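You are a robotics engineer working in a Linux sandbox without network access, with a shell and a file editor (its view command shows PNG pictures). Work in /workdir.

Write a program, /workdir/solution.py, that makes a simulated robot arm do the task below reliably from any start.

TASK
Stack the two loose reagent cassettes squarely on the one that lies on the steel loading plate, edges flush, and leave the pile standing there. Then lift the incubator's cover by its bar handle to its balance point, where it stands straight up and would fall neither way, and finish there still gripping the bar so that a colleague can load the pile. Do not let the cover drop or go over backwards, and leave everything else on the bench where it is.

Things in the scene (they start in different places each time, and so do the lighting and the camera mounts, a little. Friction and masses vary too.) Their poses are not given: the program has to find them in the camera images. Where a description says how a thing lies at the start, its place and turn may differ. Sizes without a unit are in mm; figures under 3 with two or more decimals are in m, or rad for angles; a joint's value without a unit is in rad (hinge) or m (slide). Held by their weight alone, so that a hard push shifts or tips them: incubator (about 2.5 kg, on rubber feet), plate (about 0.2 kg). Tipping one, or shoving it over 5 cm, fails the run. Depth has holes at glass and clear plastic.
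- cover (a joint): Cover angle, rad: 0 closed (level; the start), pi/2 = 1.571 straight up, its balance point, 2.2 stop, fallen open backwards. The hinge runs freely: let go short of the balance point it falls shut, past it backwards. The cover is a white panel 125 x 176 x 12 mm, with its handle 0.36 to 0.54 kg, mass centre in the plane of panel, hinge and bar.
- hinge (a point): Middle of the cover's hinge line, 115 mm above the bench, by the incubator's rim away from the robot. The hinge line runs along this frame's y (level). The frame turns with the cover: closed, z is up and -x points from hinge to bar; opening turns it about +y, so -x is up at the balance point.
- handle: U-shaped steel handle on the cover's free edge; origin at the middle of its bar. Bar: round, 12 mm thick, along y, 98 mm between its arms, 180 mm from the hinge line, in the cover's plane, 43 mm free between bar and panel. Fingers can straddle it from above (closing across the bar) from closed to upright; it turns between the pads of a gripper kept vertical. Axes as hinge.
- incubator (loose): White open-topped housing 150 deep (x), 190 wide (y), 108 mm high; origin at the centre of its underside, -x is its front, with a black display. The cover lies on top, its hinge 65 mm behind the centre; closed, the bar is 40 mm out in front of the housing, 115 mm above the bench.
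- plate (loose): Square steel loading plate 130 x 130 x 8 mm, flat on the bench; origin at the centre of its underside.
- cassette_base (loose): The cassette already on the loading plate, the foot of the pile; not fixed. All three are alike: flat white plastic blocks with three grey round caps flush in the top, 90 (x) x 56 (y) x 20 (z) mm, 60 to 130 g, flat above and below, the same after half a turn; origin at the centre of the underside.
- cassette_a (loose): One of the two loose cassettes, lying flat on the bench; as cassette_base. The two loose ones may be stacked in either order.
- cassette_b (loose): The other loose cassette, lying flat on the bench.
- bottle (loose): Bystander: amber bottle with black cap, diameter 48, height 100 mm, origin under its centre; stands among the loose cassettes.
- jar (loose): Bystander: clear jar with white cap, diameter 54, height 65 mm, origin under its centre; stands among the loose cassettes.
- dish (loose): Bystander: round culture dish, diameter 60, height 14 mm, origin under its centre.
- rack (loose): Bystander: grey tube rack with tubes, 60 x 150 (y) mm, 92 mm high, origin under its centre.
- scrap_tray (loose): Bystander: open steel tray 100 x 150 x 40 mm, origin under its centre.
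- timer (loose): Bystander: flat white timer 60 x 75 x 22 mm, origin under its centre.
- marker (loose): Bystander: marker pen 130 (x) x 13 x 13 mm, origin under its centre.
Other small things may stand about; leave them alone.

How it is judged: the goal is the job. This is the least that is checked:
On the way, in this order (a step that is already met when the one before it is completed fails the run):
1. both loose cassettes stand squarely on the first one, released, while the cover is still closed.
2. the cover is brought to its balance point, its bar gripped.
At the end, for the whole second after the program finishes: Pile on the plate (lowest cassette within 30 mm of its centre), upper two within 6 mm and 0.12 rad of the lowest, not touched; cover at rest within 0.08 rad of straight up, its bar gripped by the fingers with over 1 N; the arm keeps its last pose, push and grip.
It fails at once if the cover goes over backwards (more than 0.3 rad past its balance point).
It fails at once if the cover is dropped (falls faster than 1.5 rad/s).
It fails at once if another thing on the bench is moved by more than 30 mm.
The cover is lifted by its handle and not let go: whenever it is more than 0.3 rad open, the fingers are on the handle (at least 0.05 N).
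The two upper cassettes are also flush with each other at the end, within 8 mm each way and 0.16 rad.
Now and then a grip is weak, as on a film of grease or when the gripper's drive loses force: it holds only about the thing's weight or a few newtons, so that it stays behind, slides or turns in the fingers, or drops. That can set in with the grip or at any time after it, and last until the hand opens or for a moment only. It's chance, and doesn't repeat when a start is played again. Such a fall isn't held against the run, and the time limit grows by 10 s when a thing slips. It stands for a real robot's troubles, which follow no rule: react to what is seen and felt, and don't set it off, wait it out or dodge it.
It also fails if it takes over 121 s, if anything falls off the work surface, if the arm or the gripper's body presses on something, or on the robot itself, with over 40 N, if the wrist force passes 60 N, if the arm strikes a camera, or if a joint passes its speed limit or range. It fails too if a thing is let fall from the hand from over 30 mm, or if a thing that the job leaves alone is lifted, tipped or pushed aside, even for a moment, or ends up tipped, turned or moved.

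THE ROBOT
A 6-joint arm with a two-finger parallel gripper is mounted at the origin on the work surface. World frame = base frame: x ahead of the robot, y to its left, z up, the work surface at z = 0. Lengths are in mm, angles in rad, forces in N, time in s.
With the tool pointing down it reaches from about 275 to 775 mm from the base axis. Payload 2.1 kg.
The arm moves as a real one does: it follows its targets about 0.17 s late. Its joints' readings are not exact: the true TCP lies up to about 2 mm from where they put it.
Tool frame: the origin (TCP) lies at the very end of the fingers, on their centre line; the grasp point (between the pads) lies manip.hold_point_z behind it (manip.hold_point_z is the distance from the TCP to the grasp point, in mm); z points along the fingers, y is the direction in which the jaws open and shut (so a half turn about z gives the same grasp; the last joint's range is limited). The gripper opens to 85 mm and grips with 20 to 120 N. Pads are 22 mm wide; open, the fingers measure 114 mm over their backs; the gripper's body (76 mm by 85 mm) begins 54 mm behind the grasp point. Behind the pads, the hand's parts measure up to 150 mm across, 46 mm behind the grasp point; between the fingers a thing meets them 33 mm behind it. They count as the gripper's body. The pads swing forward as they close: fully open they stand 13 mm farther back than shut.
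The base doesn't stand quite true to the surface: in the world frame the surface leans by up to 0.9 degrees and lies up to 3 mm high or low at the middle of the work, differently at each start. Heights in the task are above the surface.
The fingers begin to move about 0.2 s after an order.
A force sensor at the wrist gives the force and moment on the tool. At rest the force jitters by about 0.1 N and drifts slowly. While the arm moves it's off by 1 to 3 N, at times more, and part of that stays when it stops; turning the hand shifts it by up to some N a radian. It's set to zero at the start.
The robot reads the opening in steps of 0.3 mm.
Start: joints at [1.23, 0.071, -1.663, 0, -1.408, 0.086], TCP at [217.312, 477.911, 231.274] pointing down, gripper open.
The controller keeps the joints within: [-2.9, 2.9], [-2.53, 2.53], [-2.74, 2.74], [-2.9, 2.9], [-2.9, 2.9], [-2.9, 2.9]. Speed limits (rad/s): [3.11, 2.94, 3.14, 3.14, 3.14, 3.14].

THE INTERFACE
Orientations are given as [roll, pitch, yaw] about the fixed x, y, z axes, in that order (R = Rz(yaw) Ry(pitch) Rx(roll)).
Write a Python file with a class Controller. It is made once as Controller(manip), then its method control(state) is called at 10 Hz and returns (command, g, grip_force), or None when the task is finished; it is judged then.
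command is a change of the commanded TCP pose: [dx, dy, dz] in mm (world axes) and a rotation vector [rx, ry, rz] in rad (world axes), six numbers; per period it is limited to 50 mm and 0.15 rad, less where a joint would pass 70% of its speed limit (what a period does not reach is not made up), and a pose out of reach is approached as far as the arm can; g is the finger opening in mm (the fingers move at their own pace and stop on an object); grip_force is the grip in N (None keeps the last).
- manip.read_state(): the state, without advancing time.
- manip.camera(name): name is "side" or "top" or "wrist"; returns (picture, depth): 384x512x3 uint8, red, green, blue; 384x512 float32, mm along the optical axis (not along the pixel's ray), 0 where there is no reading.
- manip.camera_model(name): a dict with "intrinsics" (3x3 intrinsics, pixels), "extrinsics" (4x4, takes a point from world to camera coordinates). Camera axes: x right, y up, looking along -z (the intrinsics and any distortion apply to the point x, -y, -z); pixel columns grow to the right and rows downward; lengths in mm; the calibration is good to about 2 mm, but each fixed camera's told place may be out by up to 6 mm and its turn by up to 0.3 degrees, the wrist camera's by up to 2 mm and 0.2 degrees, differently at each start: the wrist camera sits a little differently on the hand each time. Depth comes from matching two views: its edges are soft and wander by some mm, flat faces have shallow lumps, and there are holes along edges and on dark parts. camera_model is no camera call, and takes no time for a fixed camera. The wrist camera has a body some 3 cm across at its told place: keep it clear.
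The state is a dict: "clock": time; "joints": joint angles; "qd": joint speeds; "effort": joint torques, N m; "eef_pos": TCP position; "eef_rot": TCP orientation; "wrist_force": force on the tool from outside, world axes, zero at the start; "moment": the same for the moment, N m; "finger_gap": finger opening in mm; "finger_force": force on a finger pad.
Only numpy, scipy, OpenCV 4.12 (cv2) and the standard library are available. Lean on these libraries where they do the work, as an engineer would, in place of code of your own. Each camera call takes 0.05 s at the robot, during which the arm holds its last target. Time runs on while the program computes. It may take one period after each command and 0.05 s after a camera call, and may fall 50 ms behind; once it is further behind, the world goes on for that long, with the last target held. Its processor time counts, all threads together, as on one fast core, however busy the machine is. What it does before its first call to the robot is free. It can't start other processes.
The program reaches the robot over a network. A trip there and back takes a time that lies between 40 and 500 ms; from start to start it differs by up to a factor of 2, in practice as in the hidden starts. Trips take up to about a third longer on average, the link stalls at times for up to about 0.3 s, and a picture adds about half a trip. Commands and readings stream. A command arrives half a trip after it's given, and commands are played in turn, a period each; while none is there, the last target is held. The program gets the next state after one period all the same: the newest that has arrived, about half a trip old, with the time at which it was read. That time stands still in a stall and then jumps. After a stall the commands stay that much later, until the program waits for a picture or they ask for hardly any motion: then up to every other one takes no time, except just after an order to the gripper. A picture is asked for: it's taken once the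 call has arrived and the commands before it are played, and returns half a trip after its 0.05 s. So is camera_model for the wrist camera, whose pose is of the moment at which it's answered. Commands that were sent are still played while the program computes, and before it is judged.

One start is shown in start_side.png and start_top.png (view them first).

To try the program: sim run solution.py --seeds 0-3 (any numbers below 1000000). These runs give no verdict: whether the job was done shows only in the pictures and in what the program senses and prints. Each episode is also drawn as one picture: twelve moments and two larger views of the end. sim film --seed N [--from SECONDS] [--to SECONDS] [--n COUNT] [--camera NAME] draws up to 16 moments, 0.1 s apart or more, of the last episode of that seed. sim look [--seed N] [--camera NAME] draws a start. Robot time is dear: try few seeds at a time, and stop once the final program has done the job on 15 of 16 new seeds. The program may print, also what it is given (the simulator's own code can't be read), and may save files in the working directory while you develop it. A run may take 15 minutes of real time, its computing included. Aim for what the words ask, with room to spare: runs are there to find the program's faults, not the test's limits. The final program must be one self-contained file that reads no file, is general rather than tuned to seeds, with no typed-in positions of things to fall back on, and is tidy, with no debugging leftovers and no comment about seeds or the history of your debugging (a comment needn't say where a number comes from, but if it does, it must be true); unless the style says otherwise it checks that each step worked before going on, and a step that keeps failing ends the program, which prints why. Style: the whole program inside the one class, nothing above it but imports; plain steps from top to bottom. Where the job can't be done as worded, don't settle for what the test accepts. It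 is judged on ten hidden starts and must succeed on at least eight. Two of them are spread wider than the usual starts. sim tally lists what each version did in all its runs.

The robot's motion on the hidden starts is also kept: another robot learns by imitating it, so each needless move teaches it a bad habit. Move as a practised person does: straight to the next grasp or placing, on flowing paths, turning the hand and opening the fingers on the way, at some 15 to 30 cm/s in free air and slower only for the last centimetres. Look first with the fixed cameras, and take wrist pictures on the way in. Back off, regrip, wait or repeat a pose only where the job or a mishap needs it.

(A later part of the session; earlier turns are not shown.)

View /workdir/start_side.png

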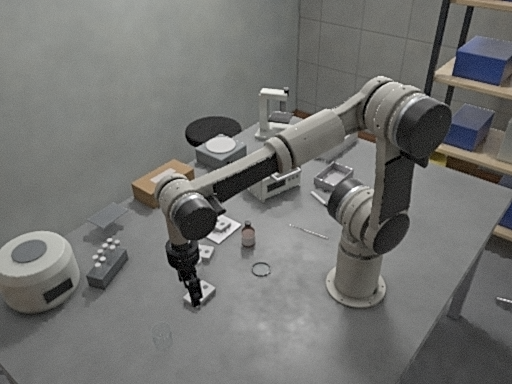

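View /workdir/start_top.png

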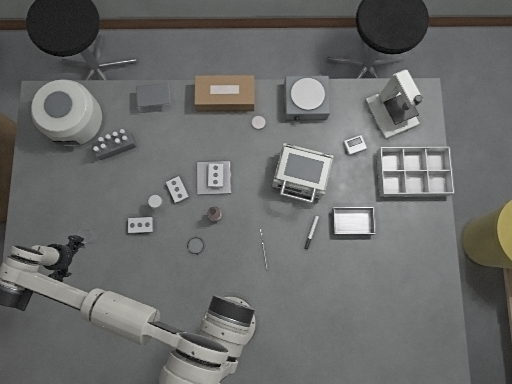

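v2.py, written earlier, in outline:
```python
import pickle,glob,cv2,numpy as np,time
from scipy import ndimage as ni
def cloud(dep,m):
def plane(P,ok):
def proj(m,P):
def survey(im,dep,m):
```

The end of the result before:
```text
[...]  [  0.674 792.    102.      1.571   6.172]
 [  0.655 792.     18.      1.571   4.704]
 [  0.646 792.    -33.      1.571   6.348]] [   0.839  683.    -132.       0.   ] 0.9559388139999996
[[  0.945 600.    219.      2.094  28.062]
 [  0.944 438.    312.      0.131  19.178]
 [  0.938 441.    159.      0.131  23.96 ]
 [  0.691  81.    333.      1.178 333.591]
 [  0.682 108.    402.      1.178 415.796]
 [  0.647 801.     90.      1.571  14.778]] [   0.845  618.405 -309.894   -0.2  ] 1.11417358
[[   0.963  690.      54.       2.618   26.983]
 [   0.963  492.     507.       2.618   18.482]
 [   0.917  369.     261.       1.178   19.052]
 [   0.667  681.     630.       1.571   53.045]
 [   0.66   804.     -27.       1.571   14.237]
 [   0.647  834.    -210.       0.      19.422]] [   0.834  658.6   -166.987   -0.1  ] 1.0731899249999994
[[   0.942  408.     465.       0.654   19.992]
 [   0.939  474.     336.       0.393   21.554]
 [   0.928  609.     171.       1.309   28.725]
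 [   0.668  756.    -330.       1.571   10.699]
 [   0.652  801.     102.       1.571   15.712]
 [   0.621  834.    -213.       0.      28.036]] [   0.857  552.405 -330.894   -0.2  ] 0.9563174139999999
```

```bash
cd /workdir; sed '/^if __name__/,$d' v2.py > probe1.py; cat >> probe1.py <<'E'
from scipy.spatial.transform import Rotation as R
class Controller:
    def __init__(s, manip):
        s.m=manip; s.gen=s.run(); s.log=[]; s.pics=[]; s.g=85
    def control(s, st):
        s.st=st
        c=next(s.gen,None)
        s.log.append((st,c))
        if c is None: pickle.dump((s.log,s.pics,s.top,s.wm),open('/workdir/data/p_%d.pkl'%int(time.time()*1000),'wb'))
        return c
    def move(s,p,yaw):
        p=np.array(p,float);d=p-s.p;dy=yaw-s.yaw
        n=int(max(np.linalg.norm(d)/18,abs(dy)/.07,6));t=np.linspace(0,1,n+1);u=np.diff(3*t*t-2*t**3)
        for k in u: yield [*(d*k),0,0,dy*k],s.g,None
        s.p,s.yaw=p,yaw
    def pic(s,n=3):
        for i in range(n): yield [0]*6,s.g,None
        a=s.st;im,dep=s.m.camera('wrist');b=s.m.read_state();s.pics.append((im,dep,a,b))
    def run(s):
        s.wm=(s.m.camera_model('wrist'),s.m.read_state())
        s.top=(*s.m.camera('top'),s.m.camera_model('top'))
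        c,o,h=survey(*s.top)
        s.p=s.st['eef_pos'];s.yaw=s.st['eef_rot'][2]
        o=o[:3];o=o[np.argsort(o[:,4])]
        for i in (0,2):
            _,x,y,a,z=o[i];az=np.arctan2(y,x);a=az+(a-az+np.pi/2)%np.pi-np.pi/2
            yield from s.move([x-30*np.cos(a),y-30*np.sin(a),150],a); yield from s.pic(6)
            s.g=72
            yield from s.move([x-20*np.cos(a),y-20*np.sin(a),105],a); yield from s.pic()
            yield from s.move([x-20*np.cos(a),y-20*np.sin(a),170],a)
        _,x,y,a=h;e=np.array([np.cos(a),np.sin(a)]);b=np.array([x,y])-180*e;s.g=30
        for sg in (1,-1):
            ya=a+sg*np.pi/2;f=np.array([np.cos(ya),np.sin(ya)])
            yield from s.move([*(b-20*f),220],ya); yield from s.pic()
            yield from s.move([*(b-10*f),170],ya); yield from s.pic()
E
sim run probe1.py --seeds 1,4 ; ls data
```

```text
seed 1: ran (24.55 s, 0.57 s of it while the program computed)
  peaks (forces smoothed over 0.04 s; joint_speed as a share of its limit): {'wrist_N': 0.74, 'joint_speed': 0.45}
seed 4: ran (23.38 s, 0.78 s of it while the program computed)
  peaks (forces smoothed over 0.04 s; joint_speed as a share of its limit): {'wrist_N': 0.74, 'joint_speed': 0.46}
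seed 1 drawn, picture: /workdir/pics/film_8_1.png
seed 4 drawn, picture: /workdir/pics/film_8_4.png
2 run
p_1799219416963.pkl
p_1799219418407.pkl
s_1799219017961.pkl
s_1799219018239.pkl
s_1799219018282.pkl
s_1799219018677.pkl
s_1799219022708.pkl
s_1799219024325.pkl
```

```bash
cd /workdir; cat > v3.py <<'E'
import pickle,glob,cv2,numpy as np
from v2 import *
from scipy.spatial.transform import Rotation as R
def pose(st):
    T=np.eye(4);T[:3,:3]=R.from_euler('xyz',st['eef_rot']).as_matrix();T[:3,3]=st['eef_pos'];return T
for j,f in enumerate(sorted(glob.glob('data/p_*.pkl'))):
    log,pics,top,wm=pickle.load(open(f,'rb'))
    X=wm[0]['extrinsics']@pose(wm[1]);rows=[]
    for im,dep,a,b in pics:
        m=dict(intrinsics=wm[0]['intrinsics'],extrinsics=X@np.linalg.inv(pose(b)));P=cloud(dep,m)
        h=cv2.applyColorMap(np.clip((P[...,2]+10)*1.8,0,255).astype('u1'),cv2.COLORMAP_TURBO);h[dep==0]=0
        rows.append(np.hstack([im[...,::-1],h]));print(a['clock'],a['eef_pos'],b['clock'],b['eef_pos'],b['finger_gap'])
    cv2.imwrite('ab'[j]+'.png',np.vstack([np.hstack(rows[i:i+2]) for i in (0,2,4,6)]))
    p=log[0][0]['eef_pos'].copy()
    if j==0:
      for st,c in log[:75]:
        p=p+c[0][:3];print('%.2f'%st['clock'],p,st['eef_pos'],st['wrist_force'],st['finger_gap'],c[1],st['joints'][[0,5]])
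E
python3 v3.py
```

View /workdir/a.png

View /workdir/b.png

```text
3.4417 [445.566 325.047 150.416] 3.9417 [446.235 324.618 150.074] 85.09
4.8583 [452.86  327.168 117.215] 5.3667 [455.669 328.505 105.475] 72.025
7.8833 [600.962 142.284 150.33 ] 8.3667 [601.213 142.185 150.082] 72.025
9.2667 [603.141 150.265 110.481] 9.725 [603.998 151.628 105.382] 72.025
13.5167 [ 374.977 -311.374  219.44 ] 14.025 [ 372.227 -317.478  220.091] 30.15
14.9083 [ 373.406 -309.313  177.891] 15.35 [ 374.09  -308.085  170.277] 30.15
20.0667 [ 379.669 -278.566  218.931] 20.5917 [ 379.982 -278.506  219.976] 30.15
21.475 [ 378.107 -286.316  179.056] 21.9167 [ 378.191 -288.309  170.37 ] 30.15
0.00 [220.197 475.951 230.203] [217.28  477.905 231.238] [0. 0. 0.] 85.425 85 [1.231 0.086]
1.48 [228.408 470.452 227.29 ] [217.292 477.916 231.277] [-0.047 -0.003  0.085] 85.425 85 [1.231 0.086]
1.58 [241.096 461.953 222.789] [217.286 477.91  231.263] [ 0.216  0.095 -0.088] 85.425 85 [1.231 0.086]
1.68 [257.449 451.    216.988] [217.283 477.912 231.268] [ 0.09  -0.062  0.112] 85.425 85 [1.231 0.087]
1.75 [276.651 438.138 210.176] [217.348 477.892 231.291] [ 0.137 -0.273 -0.079] 85.425 85 [1.23  0.087]
1.88 [297.889 423.913 202.642] [220.198 476.543 230.845] [ 0.524  0.66  -0.51 ] 85.09 85 [1.224 0.09 ]
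1.98 [320.348 408.87  194.675] [227.885 471.219 227.79 ] [0.636 0.874 1.039] 85.09 85 [1.207 0.098]
2.08 [343.215 393.554 186.563] [239.773 463.222 223.481] [0.361 0.455 1.216] 85.09 85 [1.18 0.11]
2.17 [365.674 378.511 178.596] [252.561 454.745 219.06 ] [-1.033  0.25   0.796] 85.09 85 [1.151 0.122]
2.27 [386.912 364.286 171.062] [272.182 441.775 212.459] [-1.127  0.672 -0.633] 85.09 85 [1.106 0.141]
2.38 [406.115 351.424 164.25 ] [290.901 429.183 206.483] [ 1.43  -0.322 -1.112] 85.09 85 [1.063 0.159]
2.47 [422.467 340.472 158.449] [308.336 417.783 200.566] [ 0.403 -0.654  0.81 ] 85.09 85 [1.022 0.176]
2.56 [435.156 331.973 153.948] [327.936 404.739 193.647] [-0.163 -0.687 -0.495] 85.09 85 [0.977 0.194]
2.67 [443.366 326.474 151.035] [353.842 387.02  184.14 ] [0.895 0.413 1.739] 85.09 85 [0.917 0.219]
2.78 [446.284 324.519 150.   ] [376.875 370.701 175.155] [-1.273 -0.23   0.439] 85.09 85 [0.863 0.243]
2.88 [446.284 324.519 150.   ] [396.8   357.16  168.025] [-0.961  1.632  0.598] 85.09 85 [0.818 0.263]
2.98 [446.284 324.519 150.   ] [414.227 345.203 161.691] [-0.014  2.267 -0.633] 85.09 85 [0.779 0.282]
3.08 [446.284 324.519 150.   ] [427.346 336.134 156.844] [ 0.579  0.473 -0.681] 85.09 85 [0.75  0.296]
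3.17 [446.284 324.519 150.   ] [437.741 329.29  153.029] [1.015 0.331 0.824] 85.09 85 [0.728 0.308]
3.28 [446.284 324.519 150.   ] [443.592 325.701 150.799] [1.225 0.619 0.394] 85.09 85 [0.716 0.315]
3.37 [446.284 324.519 150.   ] [445.132 324.991 150.33 ] [1.068 0.952 0.518] 85.09 85 [0.713 0.317]
3.44 [446.968 324.803 146.667] [445.566 325.047 150.416] [1.138 0.34  0.275] 85.09 72 [0.713 0.318]
3.97 [448.679 325.512 138.333] [446.243 324.608 150.073] [0.53  0.799 0.104] 85.09 72 [0.711 0.318]
3.97 [450.903 326.433 127.5  ] [446.243 324.608 150.073] [0.53  0.799 0.104] 85.09 72 [0.711 0.318]
4.27 [453.127 327.354 116.667] [446.293 324.545 150.038] [0.538 0.844 0.1  ] 85.09 72 [0.711 0.318]
4.36 [454.838 328.063 108.333] [446.302 324.542 150.033] [0.421 0.754 0.339] 85.09 72 [0.711 0.318]
4.47 [455.522 328.346 105.   ] [446.785 324.869 149.309] [0.123 0.907 0.068] 85.09 72 [0.711 0.318]
4.56 [455.522 328.346 105.   ] [448.06  325.652 146.274] [ 0.083  1.756 -0.321] 79.39500000000001 72 [0.71  0.318]
4.66 [455.522 328.346 105.   ] [449.513 326.195 138.377] [ 1.76   0.938 -0.239] 72.025 72 [0.709 0.317]
4.77 [455.522 328.346 105.   ] [451.277 326.675 126.751] [ 0.961 -0.787  0.98 ] 72.025 72 [0.708 0.316]
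4.86 [455.522 328.346 109.815] [452.86  327.168 117.215] [1.05  1.496 1.54 ] 72.025 72 [0.707 0.314]
5.47 [455.522 328.346 121.852] [455.636 328.475 105.417] [ 0.539  0.589 -0.3  ] 72.025 72 [0.705 0.313]
5.58 [455.522 328.346 137.5  ] [455.598 328.448 105.297] [ 0.333  0.608 -0.162] 72.025 72 [0.705 0.313]
5.68 [455.522 328.346 153.148] [455.564 328.413 105.151] [0.213 0.931 0.046] 72.025 72 [0.705 0.313]
5.78 [455.522 328.346 165.185] [455.356 328.25  105.186] [0.403 0.779 0.053] 72.025 72 [0.705 0.313]
5.88 [455.522 328.346 170.   ] [454.532 327.525 108.077] [-0.172 -0.154 -1.136] 72.025 72 [0.705 0.313]
5.97 [457.976 325.208 169.663] [454.862 327.762 117.344] [ 0.706 -0.232 -1.765] 72.025 72 [0.705 0.313]
6.04 [464.808 316.473 168.726] [455.426 328.235 128.024] [ 0.953  0.41  -0.997] 72.025 72 [0.705 0.313]
6.18 [475.221 303.158 167.296] [455.929 328.623 148.968] [-0.136  0.603  0.067] 72.025 72 [0.705 0.313]
6.28 [488.419 286.281 165.485] [456.128 328.783 161.066] [-1.149  0.113  0.492] 72.025 72 [0.705 0.313]
6.38 [503.607 266.86  163.4  ] [456.345 328.366 167.528] [0.64  0.129 0.331] 72.025 72 [0.704 0.308]
6.48 [519.989 245.913 161.152] [458.192 325.354 169.005] [-0.881  0.892 -0.184] 72.025 72 [0.698 0.285]
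6.58 [536.769 224.456 158.848] [463.068 318.95  169.153] [-0.299  1.879 -0.755] 72.025 72 [0.684 0.238]
6.67 [553.151 203.508 156.6  ] [471.688 307.472 168.306] [0.004 0.282 0.097] 72.025 72 [0.658 0.156]
6.77 [568.339 184.087 154.515] [482.557 293.697 166.9  ] [-0.311  1.326 -1.651] 72.025 72 [0.627 0.058]
6.88 [581.537 167.21  152.704] [499.207 272.58  164.695] [0.885 2.611 0.243] 72.025 72 [ 0.58  -0.092]
6.98 [591.95  153.895 151.274] [515.057 252.407 162.568] [3.505 1.06  0.617] 72.025 72 [ 0.535 -0.234]
7.08 [598.781 145.16  150.337] [531.521 231.35  160.308] [ 0.162  0.533 -1.916] 72.025 72 [ 0.489 -0.382]
7.17 [601.235 142.022 150.   ] [545.692 212.91  158.148] [-0.19  -0.415  0.174] 72.025 72 [ 0.45  -0.507]
7.24 [601.235 142.022 150.   ] [555.228 200.688 156.783] [-0.526 -0.078 -0.301] 72.025 72 [ 0.424 -0.594]
7.38 [601.235 142.022 150.   ] [573.944 177.272 154.295] [-0.517 -1.334 -1.012] 72.025 72 [ 0.375 -0.758]
7.48 [601.235 142.022 150.   ] [586.332 160.95  152.269] [-0.096 -0.55   1.022] 72.025 72 [ 0.343 -0.867]
7.58 [601.235 142.022 150.   ] [594.548 150.017 150.842] [-0.028 -0.583 -0.049] 72.025 72 [ 0.321 -0.939]
7.67 [601.235 142.022 150.   ] [598.772 144.316 150.054] [1.258 0.548 0.352] 72.025 72 [ 0.31  -0.977]
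7.78 [601.235 142.022 150.   ] [600.482 142.276 149.932] [ 0.751 -0.43  -0.282] 72.025 72 [ 0.306 -0.995]
7.88 [601.427 142.738 146.667] [600.962 142.284 150.33 ] [ 1.664  0.338 -0.049] 72.025 72 [ 0.306 -1.001]
8.46 [601.906 144.526 138.333] [601.24  142.096 150.067] [ 0.495  0.586 -0.114] 72.025 72 [ 0.306 -1.004]
8.57 [602.53  146.852 127.5  ] [601.252 142.053 150.054] [ 0.559  0.685 -0.321] 72.025 72 [ 0.305 -1.004]
8.65 [603.153 149.177 116.667] [601.257 142.032 150.035] [ 0.833  0.656 -0.308] 72.025 72 [ 0.305 -1.004]
8.77 [603.632 150.966 108.333] [601.366 142.07  149.554] [ 0.574  0.694 -0.23 ] 72.025 72 [ 0.305 -1.004]
8.86 [603.824 151.681 105.   ] [602.369 142.551 147.097] [ 0.204 -0.133  0.379] 72.025 72 [ 0.306 -1.003]
8.95 [603.824 151.681 105.   ] [602.622 143.816 140.559] [1.447 0.76  0.605] 72.025 72 [ 0.308 -1.001]
9.06 [603.824 151.681 105.   ] [602.713 146.178 129.451] [0.129 0.197 1.155] 72.025 72 [ 0.311 -0.997]
9.17 [603.824 151.681 105.   ] [602.867 148.556 118.325] [-0.309 -0.05   1.602] 72.025 72 [ 0.315 -0.994]
9.27 [603.824 151.681 109.815] [603.141 150.265 110.481] [ 1.24  -0.515 -0.266] 72.025 72 [ 0.317 -0.992]
9.83 [603.824 151.681 121.852] [603.985 151.644 105.359] [ 0.411 -0.067  0.224] 72.025 72 [ 0.319 -0.99 ]
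9.94 [603.824 151.681 137.5  ] [603.936 151.688 105.243] [0.327 0.034 0.454] 72.025 72 [ 0.319 -0.99 ]
10.05 [603.824 151.681 153.148] [603.894 151.685 105.128] [-0.077 -0.029  0.357] 72.025 72 [ 0.319 -0.99 ]
10.15 [603.824 151.681 165.185] [603.568 151.573 105.18 ] [ 0.001  0.051 -0.13 ] 72.025 72 [ 0.319 -0.99 ]
10.24 [603.824 151.681 170.   ] [602.644 151.276 108.521] [ 0.561  1.251 -1.325] 72.025 72 [ 0.319 -0.99 ]
10.35 [603.016 150.045 170.174] [603.331 151.499 119.546] [ 0.35   0.547 -1.928] 72.025 30 [ 0.319 -0.99 ]
10.45 [600.668 145.291 170.681] [603.805 151.659 133.633] [ 0.338  0.643 -0.755] 72.025 30 [ 0.319 -0.99 ]
10.55 [596.895 137.65  171.495] [604.283 151.809 148.827] [-0.425  0.136  0.091] 72.025 30 [ 0.319 -0.99 ]
10.63 [591.81  127.353 172.591] [604.513 151.889 159.461] [-0.685 -0.734 -0.316] 72.025 30 [ 0.319 -0.99 ]
10.75 [585.528 114.631 173.946] [604.268 151.804 167.592] [ 0.331 -0.545 -0.438] 72.025 30 [ 0.319 -0.99 ]
4.1667 [477.801 492.179 150.469] 4.7167 [478.073 492.216 150.438] 85.09
5.6417 [484.258 488.354 117.596] 6.1833 [486.773 487.326 105.69 ] 72.025
9.1833 [638.657 183.652 150.604] 9.7583 [639.066 183.247 150.425] 72.025
10.6583 [646.57  183.03  115.253] 11.1833 [649.167 183.209 105.761] 72.025
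14.3 [ 507.705 -142.059  219.3  ] 14.8917 [ 503.173 -151.594  220.369] 30.15
15.8 [ 502.718 -143.906  181.036] 16.375 [ 503.179 -141.868  170.618] 30.15
21.0333 [ 502.695 -112.05   218.756] 21.6333 [ 503.076 -111.806  220.346] 30.15
22.5083 [ 502.994 -118.587  186.021] 23.075 [ 503.223 -121.728  170.674] 30.15
```

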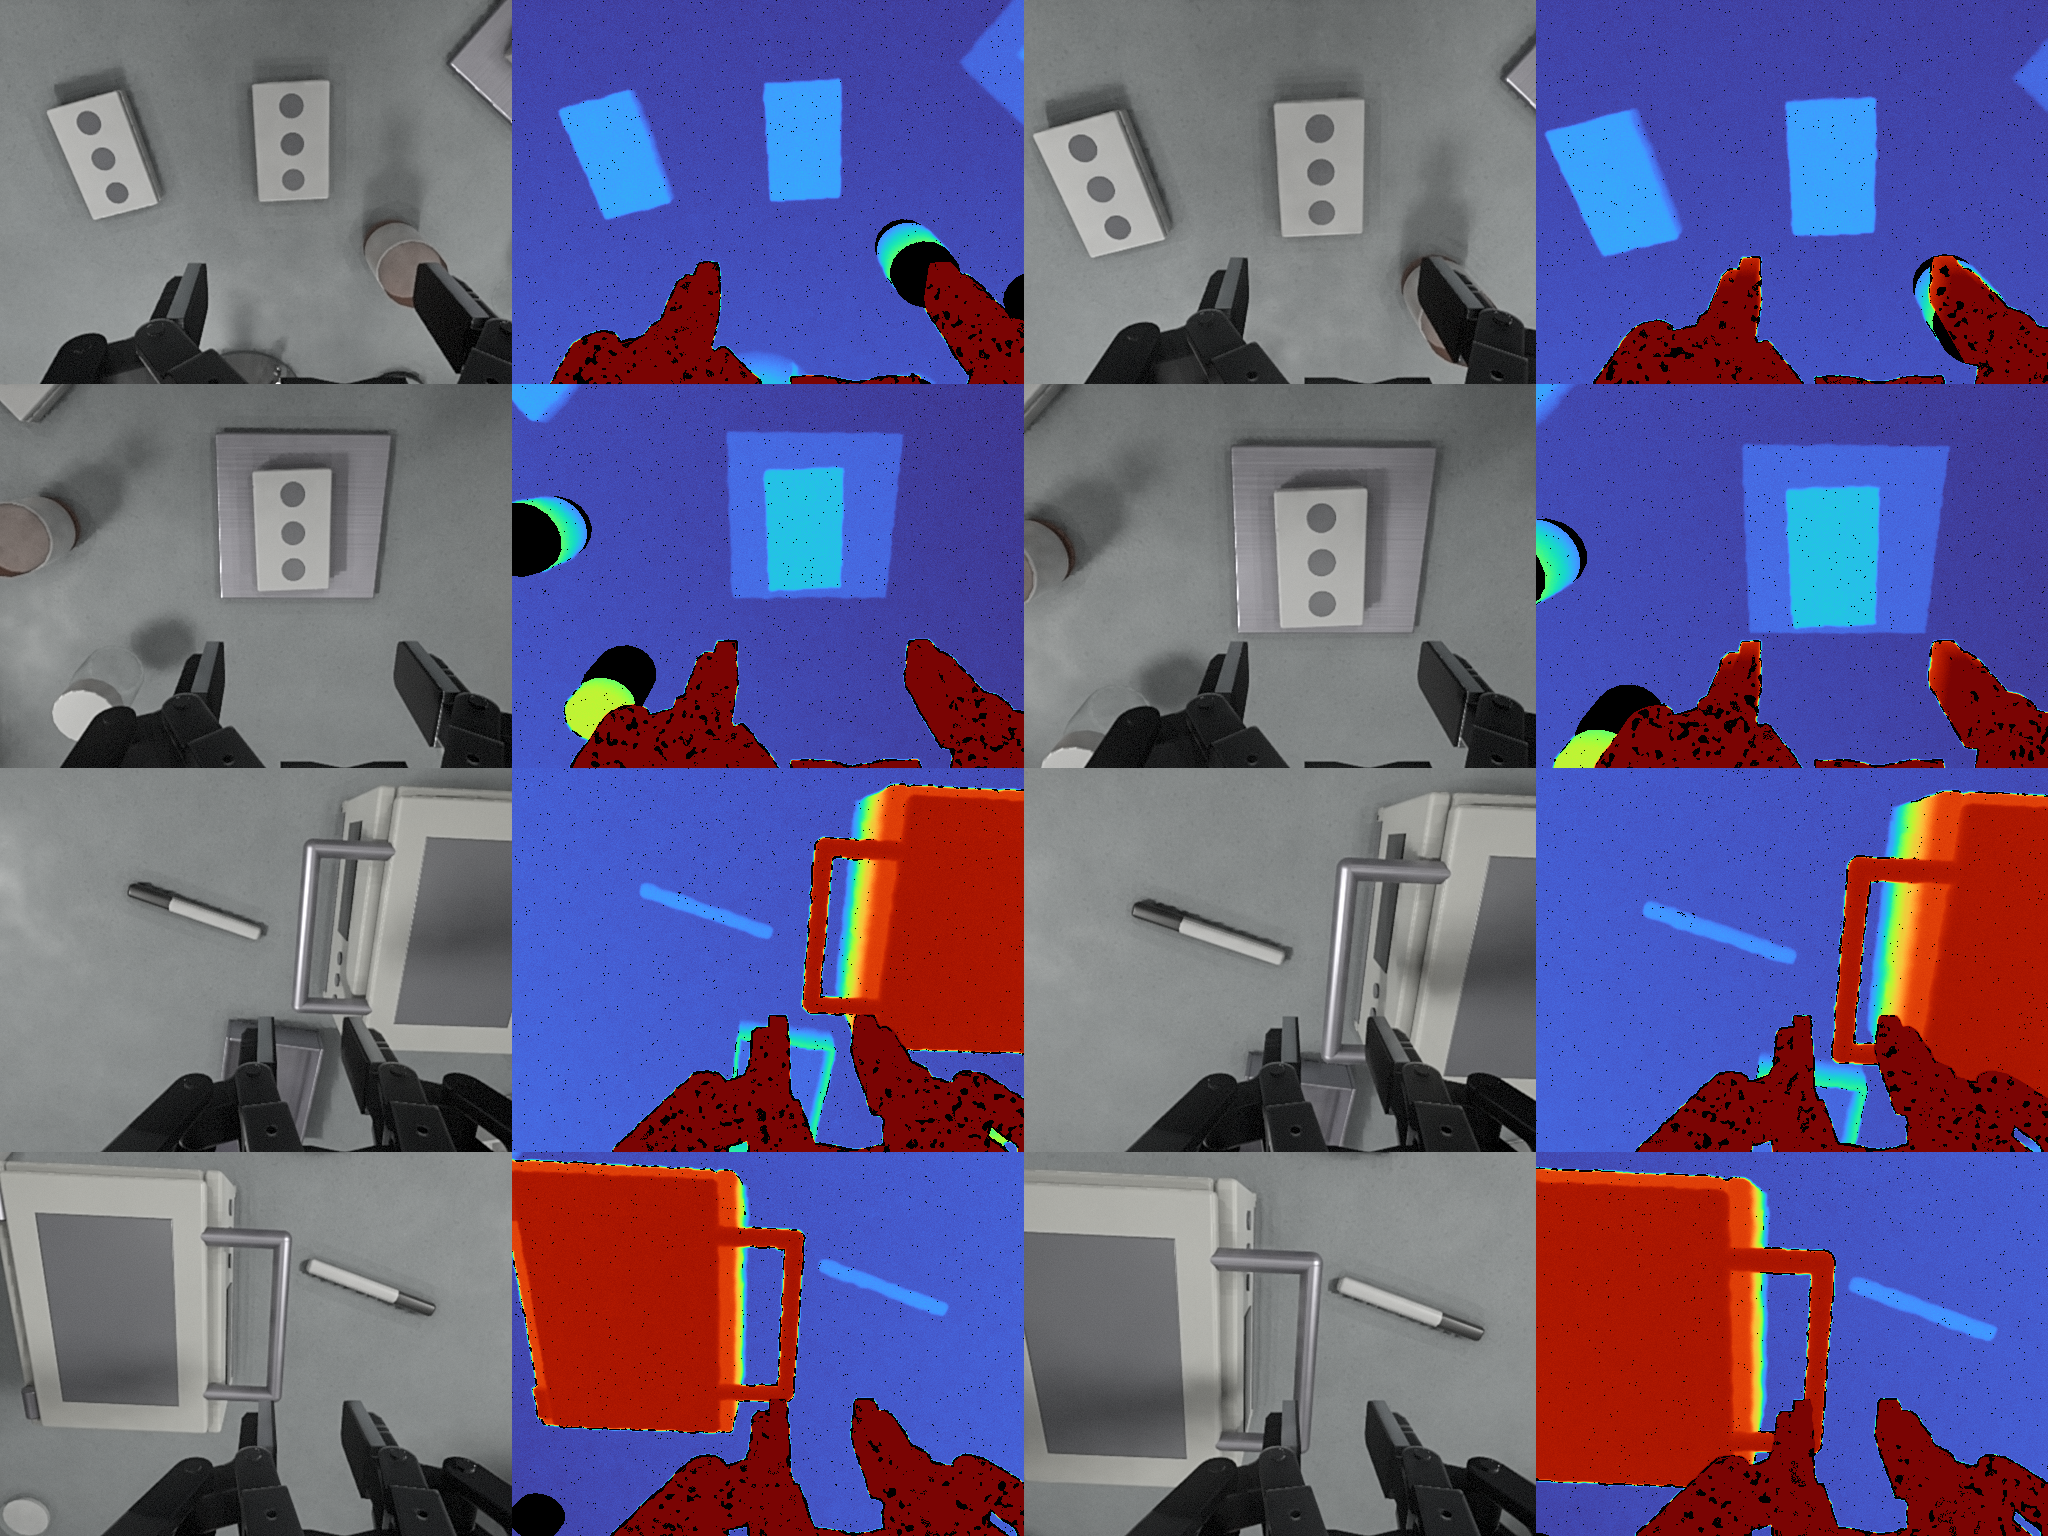

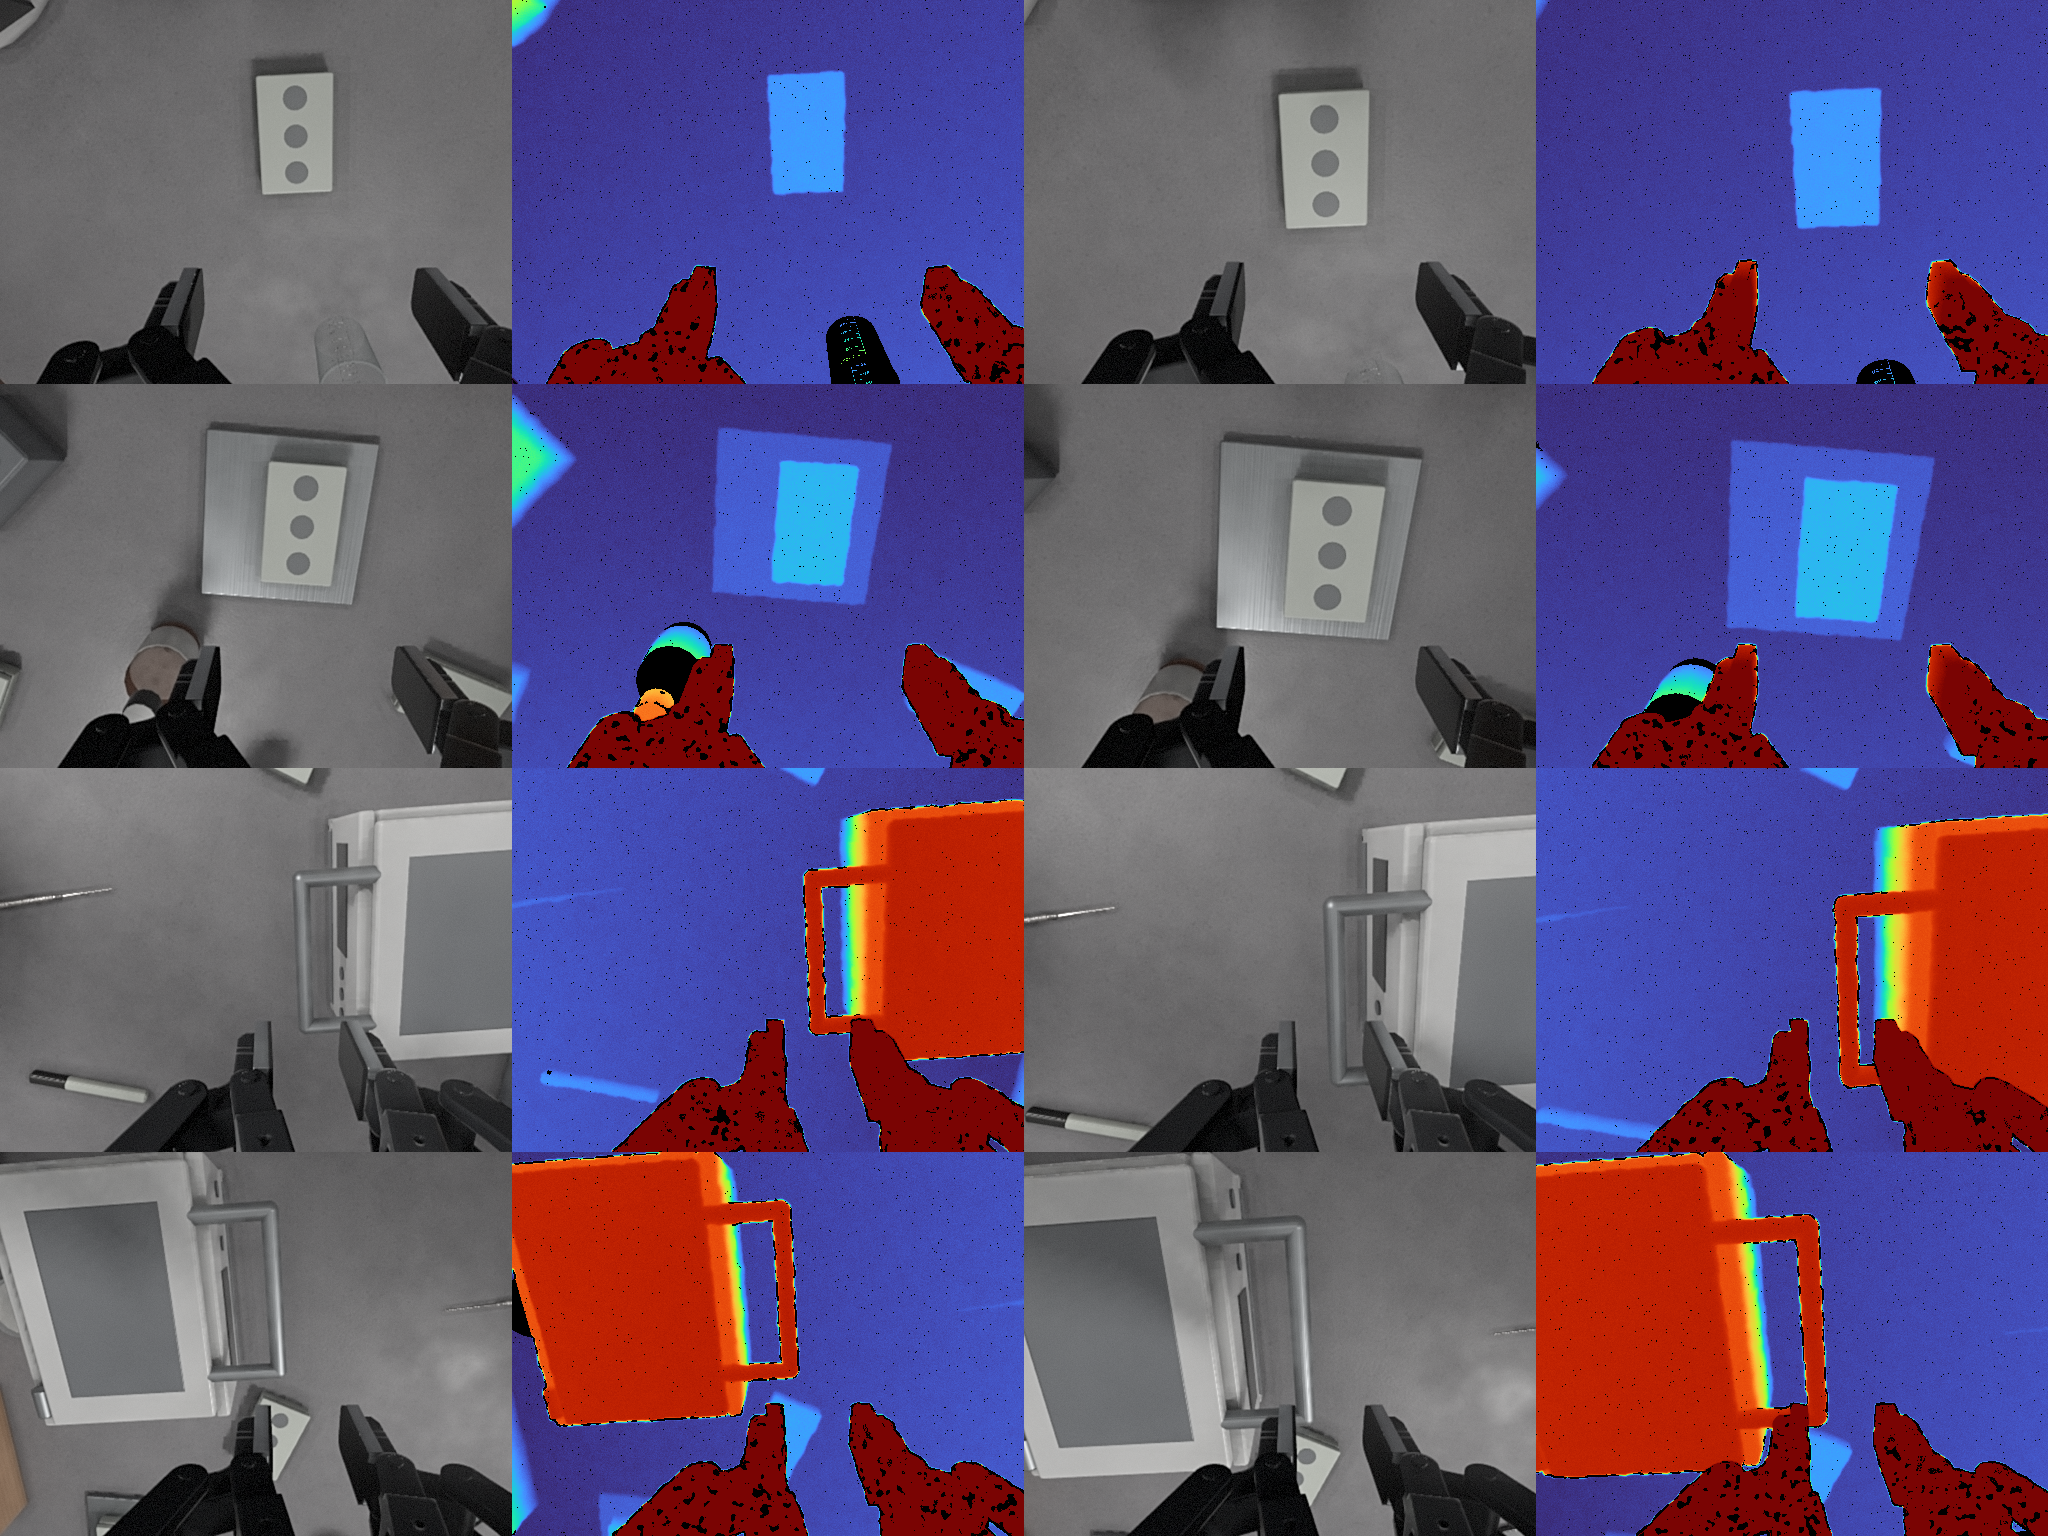

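```bash
cd /workdir; cat > v4.py <<'E'
import pickle,glob,cv2,numpy as np,time
from v2 import *
from scipy.spatial.transform import Rotation as R
def pose(st):
    T=np.eye(4);T[:3,:3]=R.from_euler('xyz',st['eef_rot']).as_matrix();T[:3,3]=st['eef_pos'];return T
def blobs(g,amin,amax,step=6):
    p=cv2.SimpleBlobDetector_Params();p.minThreshold=30;p.maxThreshold=250;p.thresholdStep=step;p.minArea=amin;p.maxArea=amax
    p.minDistBetweenBlobs=3;p.minConvexity=.9;p.minInertiaRatio=.4
    return cv2.SimpleBlobDetector_create(p).detect(g)
def fitp(Q):
    for t in (3,2,1.5):
        c=Q.mean(0);n=np.linalg.eigh(np.cov((Q-c).T))[1][:,0];Q=Q[abs((Q-c)@n)<t]
    return c,n*np.sign(n[2])
if __name__=='__main__':
 tiles=[]
 for j,f in enumerate(sorted(glob.glob('data/p_*.pkl'))):
    log,pics,top,wm=pickle.load(open(f,'rb'))
    X=wm[0]['extrinsics']@pose(wm[1]);c,o,h=survey(*top);print(c,o[:3],h)
    for i,(im,dep,a,b) in enumerate(pics):
        m=dict(intrinsics=wm[0]['intrinsics'],extrinsics=X@np.linalg.inv(pose(b)));P=cloud(dep,m)
        g=cv2.cvtColor(im,cv2.COLOR_RGB2GRAY);c=plane(P,dep>0);print('bench',c)
        if i<4:
            t=time.process_time();ks=blobs(cv2.GaussianBlur(g,(0,0),1),150,4000);t=time.process_time()-t
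            C=[]
            for k in ks:
                u,v=np.round(k.pt).astype(int);r=int(k.size*.7);s=np.s_[max(v-r,0):v+r,max(u-r,0):u+r]
                q,n=fitp(P[s][dep[s]>0]);E=np.linalg.inv(m['extrinsics']);K=m['intrinsics']
                d=E[:3,:3]@[(k.pt[0]-K[0,2])/K[0,0],-(k.pt[1]-K[1,2])/K[1,1],-1];z=(q-E[:3,3])@n/(d@n);p=E[:3,3]+z*d;C.append(p)
                print('  ',p,'h %.2f d %.2f'%(p[2]-p[:2]@c[:2]-c[2],k.size*z/K[0,0]),n)
            print(t,np.linalg.norm(np.diff(C,axis=0),axis=1))
        else:
            S=.5;e=np.array([np.cos(h[3]),np.sin(h[3])]);f=np.array([-e[1],e[0]])
            A,B=np.meshgrid(np.arange(-210,30,S),np.arange(-110,110,S));XY=np.array(h[1:3])+A[...,None]*e+B[...,None]*f
            uv=proj(m,np.dstack([XY,XY@c[:2]+c[2]+121]));H=(P[...,2]-P[...,:2]@c[:2]-c[2]).astype('f4');H[dep==0]=0
            o=cv2.remap(im[...,::-1].copy(),*uv,cv2.INTER_LINEAR);hh=cv2.remap(H,*uv,cv2.INTER_NEAREST)
            print(np.median(hh[(abs(A+70)<30)&(abs(B)<30)]))
            tiles.append(np.hstack([o,cv2.applyColorMap(np.clip((hh-100)*9,0,255).astype('u1'),cv2.COLORMAP_TURBO)]))
 cv2.imwrite('a.png',np.vstack([np.hstack(tiles[i:i+2]) for i in (0,2,4,6)]))
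 for f in sorted(glob.glob('data/s_*.pkl')):
    im,dep,m=pickle.load(open(f,'rb'))['top'];g=cv2.cvtColor(im,cv2.COLOR_RGB2GRAY)
    t=time.process_time();ks=blobs(g,8,60);t=time.process_time()-t
    print(t,len(ks),[(round(k.pt[0]),round(k.pt[1]),round(k.size,1)) for k in ks if 80<k.pt[0]<260 and 100<k.pt[1]<260])
E
python3 v4.py
```

View /workdir/a.png

```text
[-0.01  -0.001  3.009] [[  0.943 408.    465.      0.654  20.791]
 [  0.938 474.    336.      0.393  18.499]
 [  0.924 609.    171.      1.309  26.27 ]] (np.float32(0.84946233), np.float64(552.4053262272994), np.float64(-333.8935464636048), np.float64(-0.19999999999999885))
bench [-0.013 -0.003  7.635]
   [501.267 346.421  19.689] h 19.63 d 18.73 [0.01  0.001 1.   ]
   [475.995 334.425  20.08 ] h 19.66 d 18.52 [0.019 0.004 1.   ]
   [450.725 322.443  20.413] h 19.62 d 18.11 [ 0.013 -0.004  1.   ]
   [432.891 479.49   20.121] h 19.60 d 18.58 [0.016 0.008 1.   ]
   [388.361 445.722  20.776] h 19.57 d 18.05 [ 0.009 -0.     1.   ]
   [410.624 462.62   20.403] h 19.54 d 18.86 [0.014 0.015 1.   ]
0.02804853900000026 [ 27.977  27.969 158.056  55.889  27.952]
bench [-0.012 -0.003  7.324]
   [501.408 346.805  19.796] h 19.60 d 18.50 [0.013 0.006 1.   ]
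   [476.212 334.923  20.178] h 19.64 d 18.15 [ 0.01  -0.004  1.   ]
   [388.56  446.076  20.862] h 19.54 d 17.67 [0.005 0.006 1.   ]
   [433.031 479.919  20.18 ] h 19.50 d 18.48 [-0.001  0.006  1.   ]
   [450.885 322.982  20.432] h 19.55 d 17.90 [0.016 0.006 1.   ]
   [410.86  462.965  20.536] h 19.54 d 18.74 [0.012 0.005 1.   ]
0.025427387000000135 [ 27.861 141.557  55.889 157.95  145.593]
bench [-0.012 -0.003  7.355]
   [480.247  99.008  11.073] h 9.64 d 44.19 [-0.905  0.156  0.397]
   [617.274 196.668  27.136] h 27.58 d 18.75 [0.013 0.008 1.   ]
   [611.062 169.378  27.323] h 27.62 d 18.49 [0.023 0.008 1.   ]
   [604.716 142.089  27.431] h 27.58 d 18.48 [ 0.015 -0.005  1.   ]
0.02508671199999979 [169.033  27.989  28.017]
bench [-0.011 -0.003  7.087]
   [617.251 196.868  27.095] h 27.57 d 18.50 [0.017 0.001 1.   ]
   [604.779 142.221  27.38 ] h 27.56 d 18.15 [0.019 0.004 1.   ]
   [611.026 169.586  27.248] h 27.57 d 18.12 [ 0.012 -0.005  1.   ]
0.02416004400000027 [56.053 28.07 ]
bench [-0.009 -0.002  6.248]
121.104385
bench [-0.009 -0.003  5.737]
120.64752
bench [-0.009  0.001  7.16 ]
121.27353
bench [-0.009  0.001  6.779]
121.280426
[-0.012  0.004  4.166] [[  0.93  510.     39.      1.178  21.097]
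 [  0.907 504.    477.      2.618  18.155]
 [  0.9   669.    183.      0.     29.141]] (np.float32(0.84580564), np.float64(683.0), np.float64(-131.9999999999999), np.float64(1.3322676295501878e-15))
bench [-0.016 -0.     7.393]
   [482.501 482.381  18.978] h 19.68 d 18.55 [ 0.013 -0.002  1.   ]
   [507.397 469.642  18.542] h 19.65 d 18.68 [ 0.013 -0.003  1.   ]
   [532.299 456.84   18.087] h 19.60 d 18.76 [ 0.02  -0.008  1.   ]
0.0206872119999999 [27.97  28.003]
bench [-0.016 -0.     7.177]
   [532.52  456.913  18.126] h 19.63 d 18.25 [0.015 0.002 1.   ]
   [507.576 469.781  18.6  ] h 19.70 d 18.45 [0.018 0.001 1.   ]
   [482.702 482.549  19.038] h 19.74 d 18.38 [0.013 0.008 1.   ]
0.016888760000000058 [28.071 27.963]
bench [-0.016  0.     7.885]
   [643.845 176.155  25.311] h 27.76 d 18.51 [0.022 0.009 1.   ]
   [671.833 174.143  24.776] h 27.68 d 18.55 [ 0.01  -0.002  1.   ]
   [699.769 172.175  24.274] h 27.63 d 19.15 [ 0.018 -0.003  1.   ]
0.019405943000000203 [28.064 28.01 ]
bench [-0.016  0.     7.621]
   [700.008 172.486  24.399] h 27.62 d 18.72 [ 0.014 -0.001  1.   ]
   [644.11  176.455  25.343] h 27.69 d 18.33 [ 0.005 -0.002  1.   ]
   [672.055 174.475  24.853] h 27.64 d 18.31 [0.02  0.003 1.   ]
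0.01842780700000013 [56.046 28.019]
bench [-0.014  0.     6.702]
121.43159
bench [-0.014 -0.     6.418]
121.11546
bench [-0.014  0.002  7.057]
121.48986
bench [-0.014  0.002  6.677]
121.45061
0.04206602699999973 27 [(171, 248, 5.2), (158, 251, 8.1), (149, 249, 4.9), (135, 127, 6.5), (228, 194, 5.4), (234, 190, 5.4), (241, 186, 5.4), (213, 153, 5.4), (123, 128, 4.8), (204, 164, 5.5), (209, 158, 5.2), (175, 187, 5.4), (121, 138, 5.0), (170, 181, 5.8), (165, 176, 5.4)]
0.040124695000000266 25 [(105, 138, 4.4), (116, 144, 5.8), (151, 153, 8.3), (190, 232, 4.6), (185, 181, 5.8), (190, 176, 5.8), (195, 170, 5.6), (105, 143, 5.0), (195, 139, 5.6), (191, 134, 5.4), (94, 184, 5.6), (186, 128, 5.2), (101, 182, 5.8), (108, 180, 5.6), (196, 127, 4.1)]
0.04199846299999965 34 [(146, 175, 7.4), (246, 173, 3.8), (162, 255, 4.6), (157, 257, 5.6), (101, 197, 5.5), (105, 191, 5.4), (225, 189, 5.7), (218, 187, 5.4), (211, 184, 5.5), (178, 149, 5.2), (98, 204, 5.7), (177, 156, 5.3), (178, 142, 5.1)]
0.03989616099999971 29 [(135, 166, 7.6), (123, 130, 5.7), (146, 166, 5.1), (128, 125, 5.6), (188, 207, 5.7), (116, 134, 6.0), (99, 129, 3.5), (188, 200, 5.4), (187, 193, 5.3), (147, 207, 5.8), (147, 200, 5.8), (147, 193, 5.4), (167, 162, 5.4), (174, 159, 5.1), (180, 156, 5.2)]
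0.041615509999999745 26 [(166, 165, 6.9), (114, 145, 5.2), (107, 149, 6.4), (122, 142, 3.6), (105, 159, 3.8), (248, 173, 4.0), (210, 145, 5.2), (217, 133, 5.2), (166, 223, 5.7), (159, 221, 5.4), (213, 139, 5.3), (153, 219, 5.5), (96, 191, 5.2), (100, 185, 5.2), (92, 198, 5.4)]
0.03866991000000031 23 [(166, 209, 7.6), (114, 143, 5.5), (143, 207, 5.2), (140, 201, 5.5), (137, 194, 5.4), (110, 225, 5.5), (106, 219, 5.4), (101, 213, 5.5), (190, 166, 5.3), (183, 165, 5.4), (176, 164, 5.4)]
```

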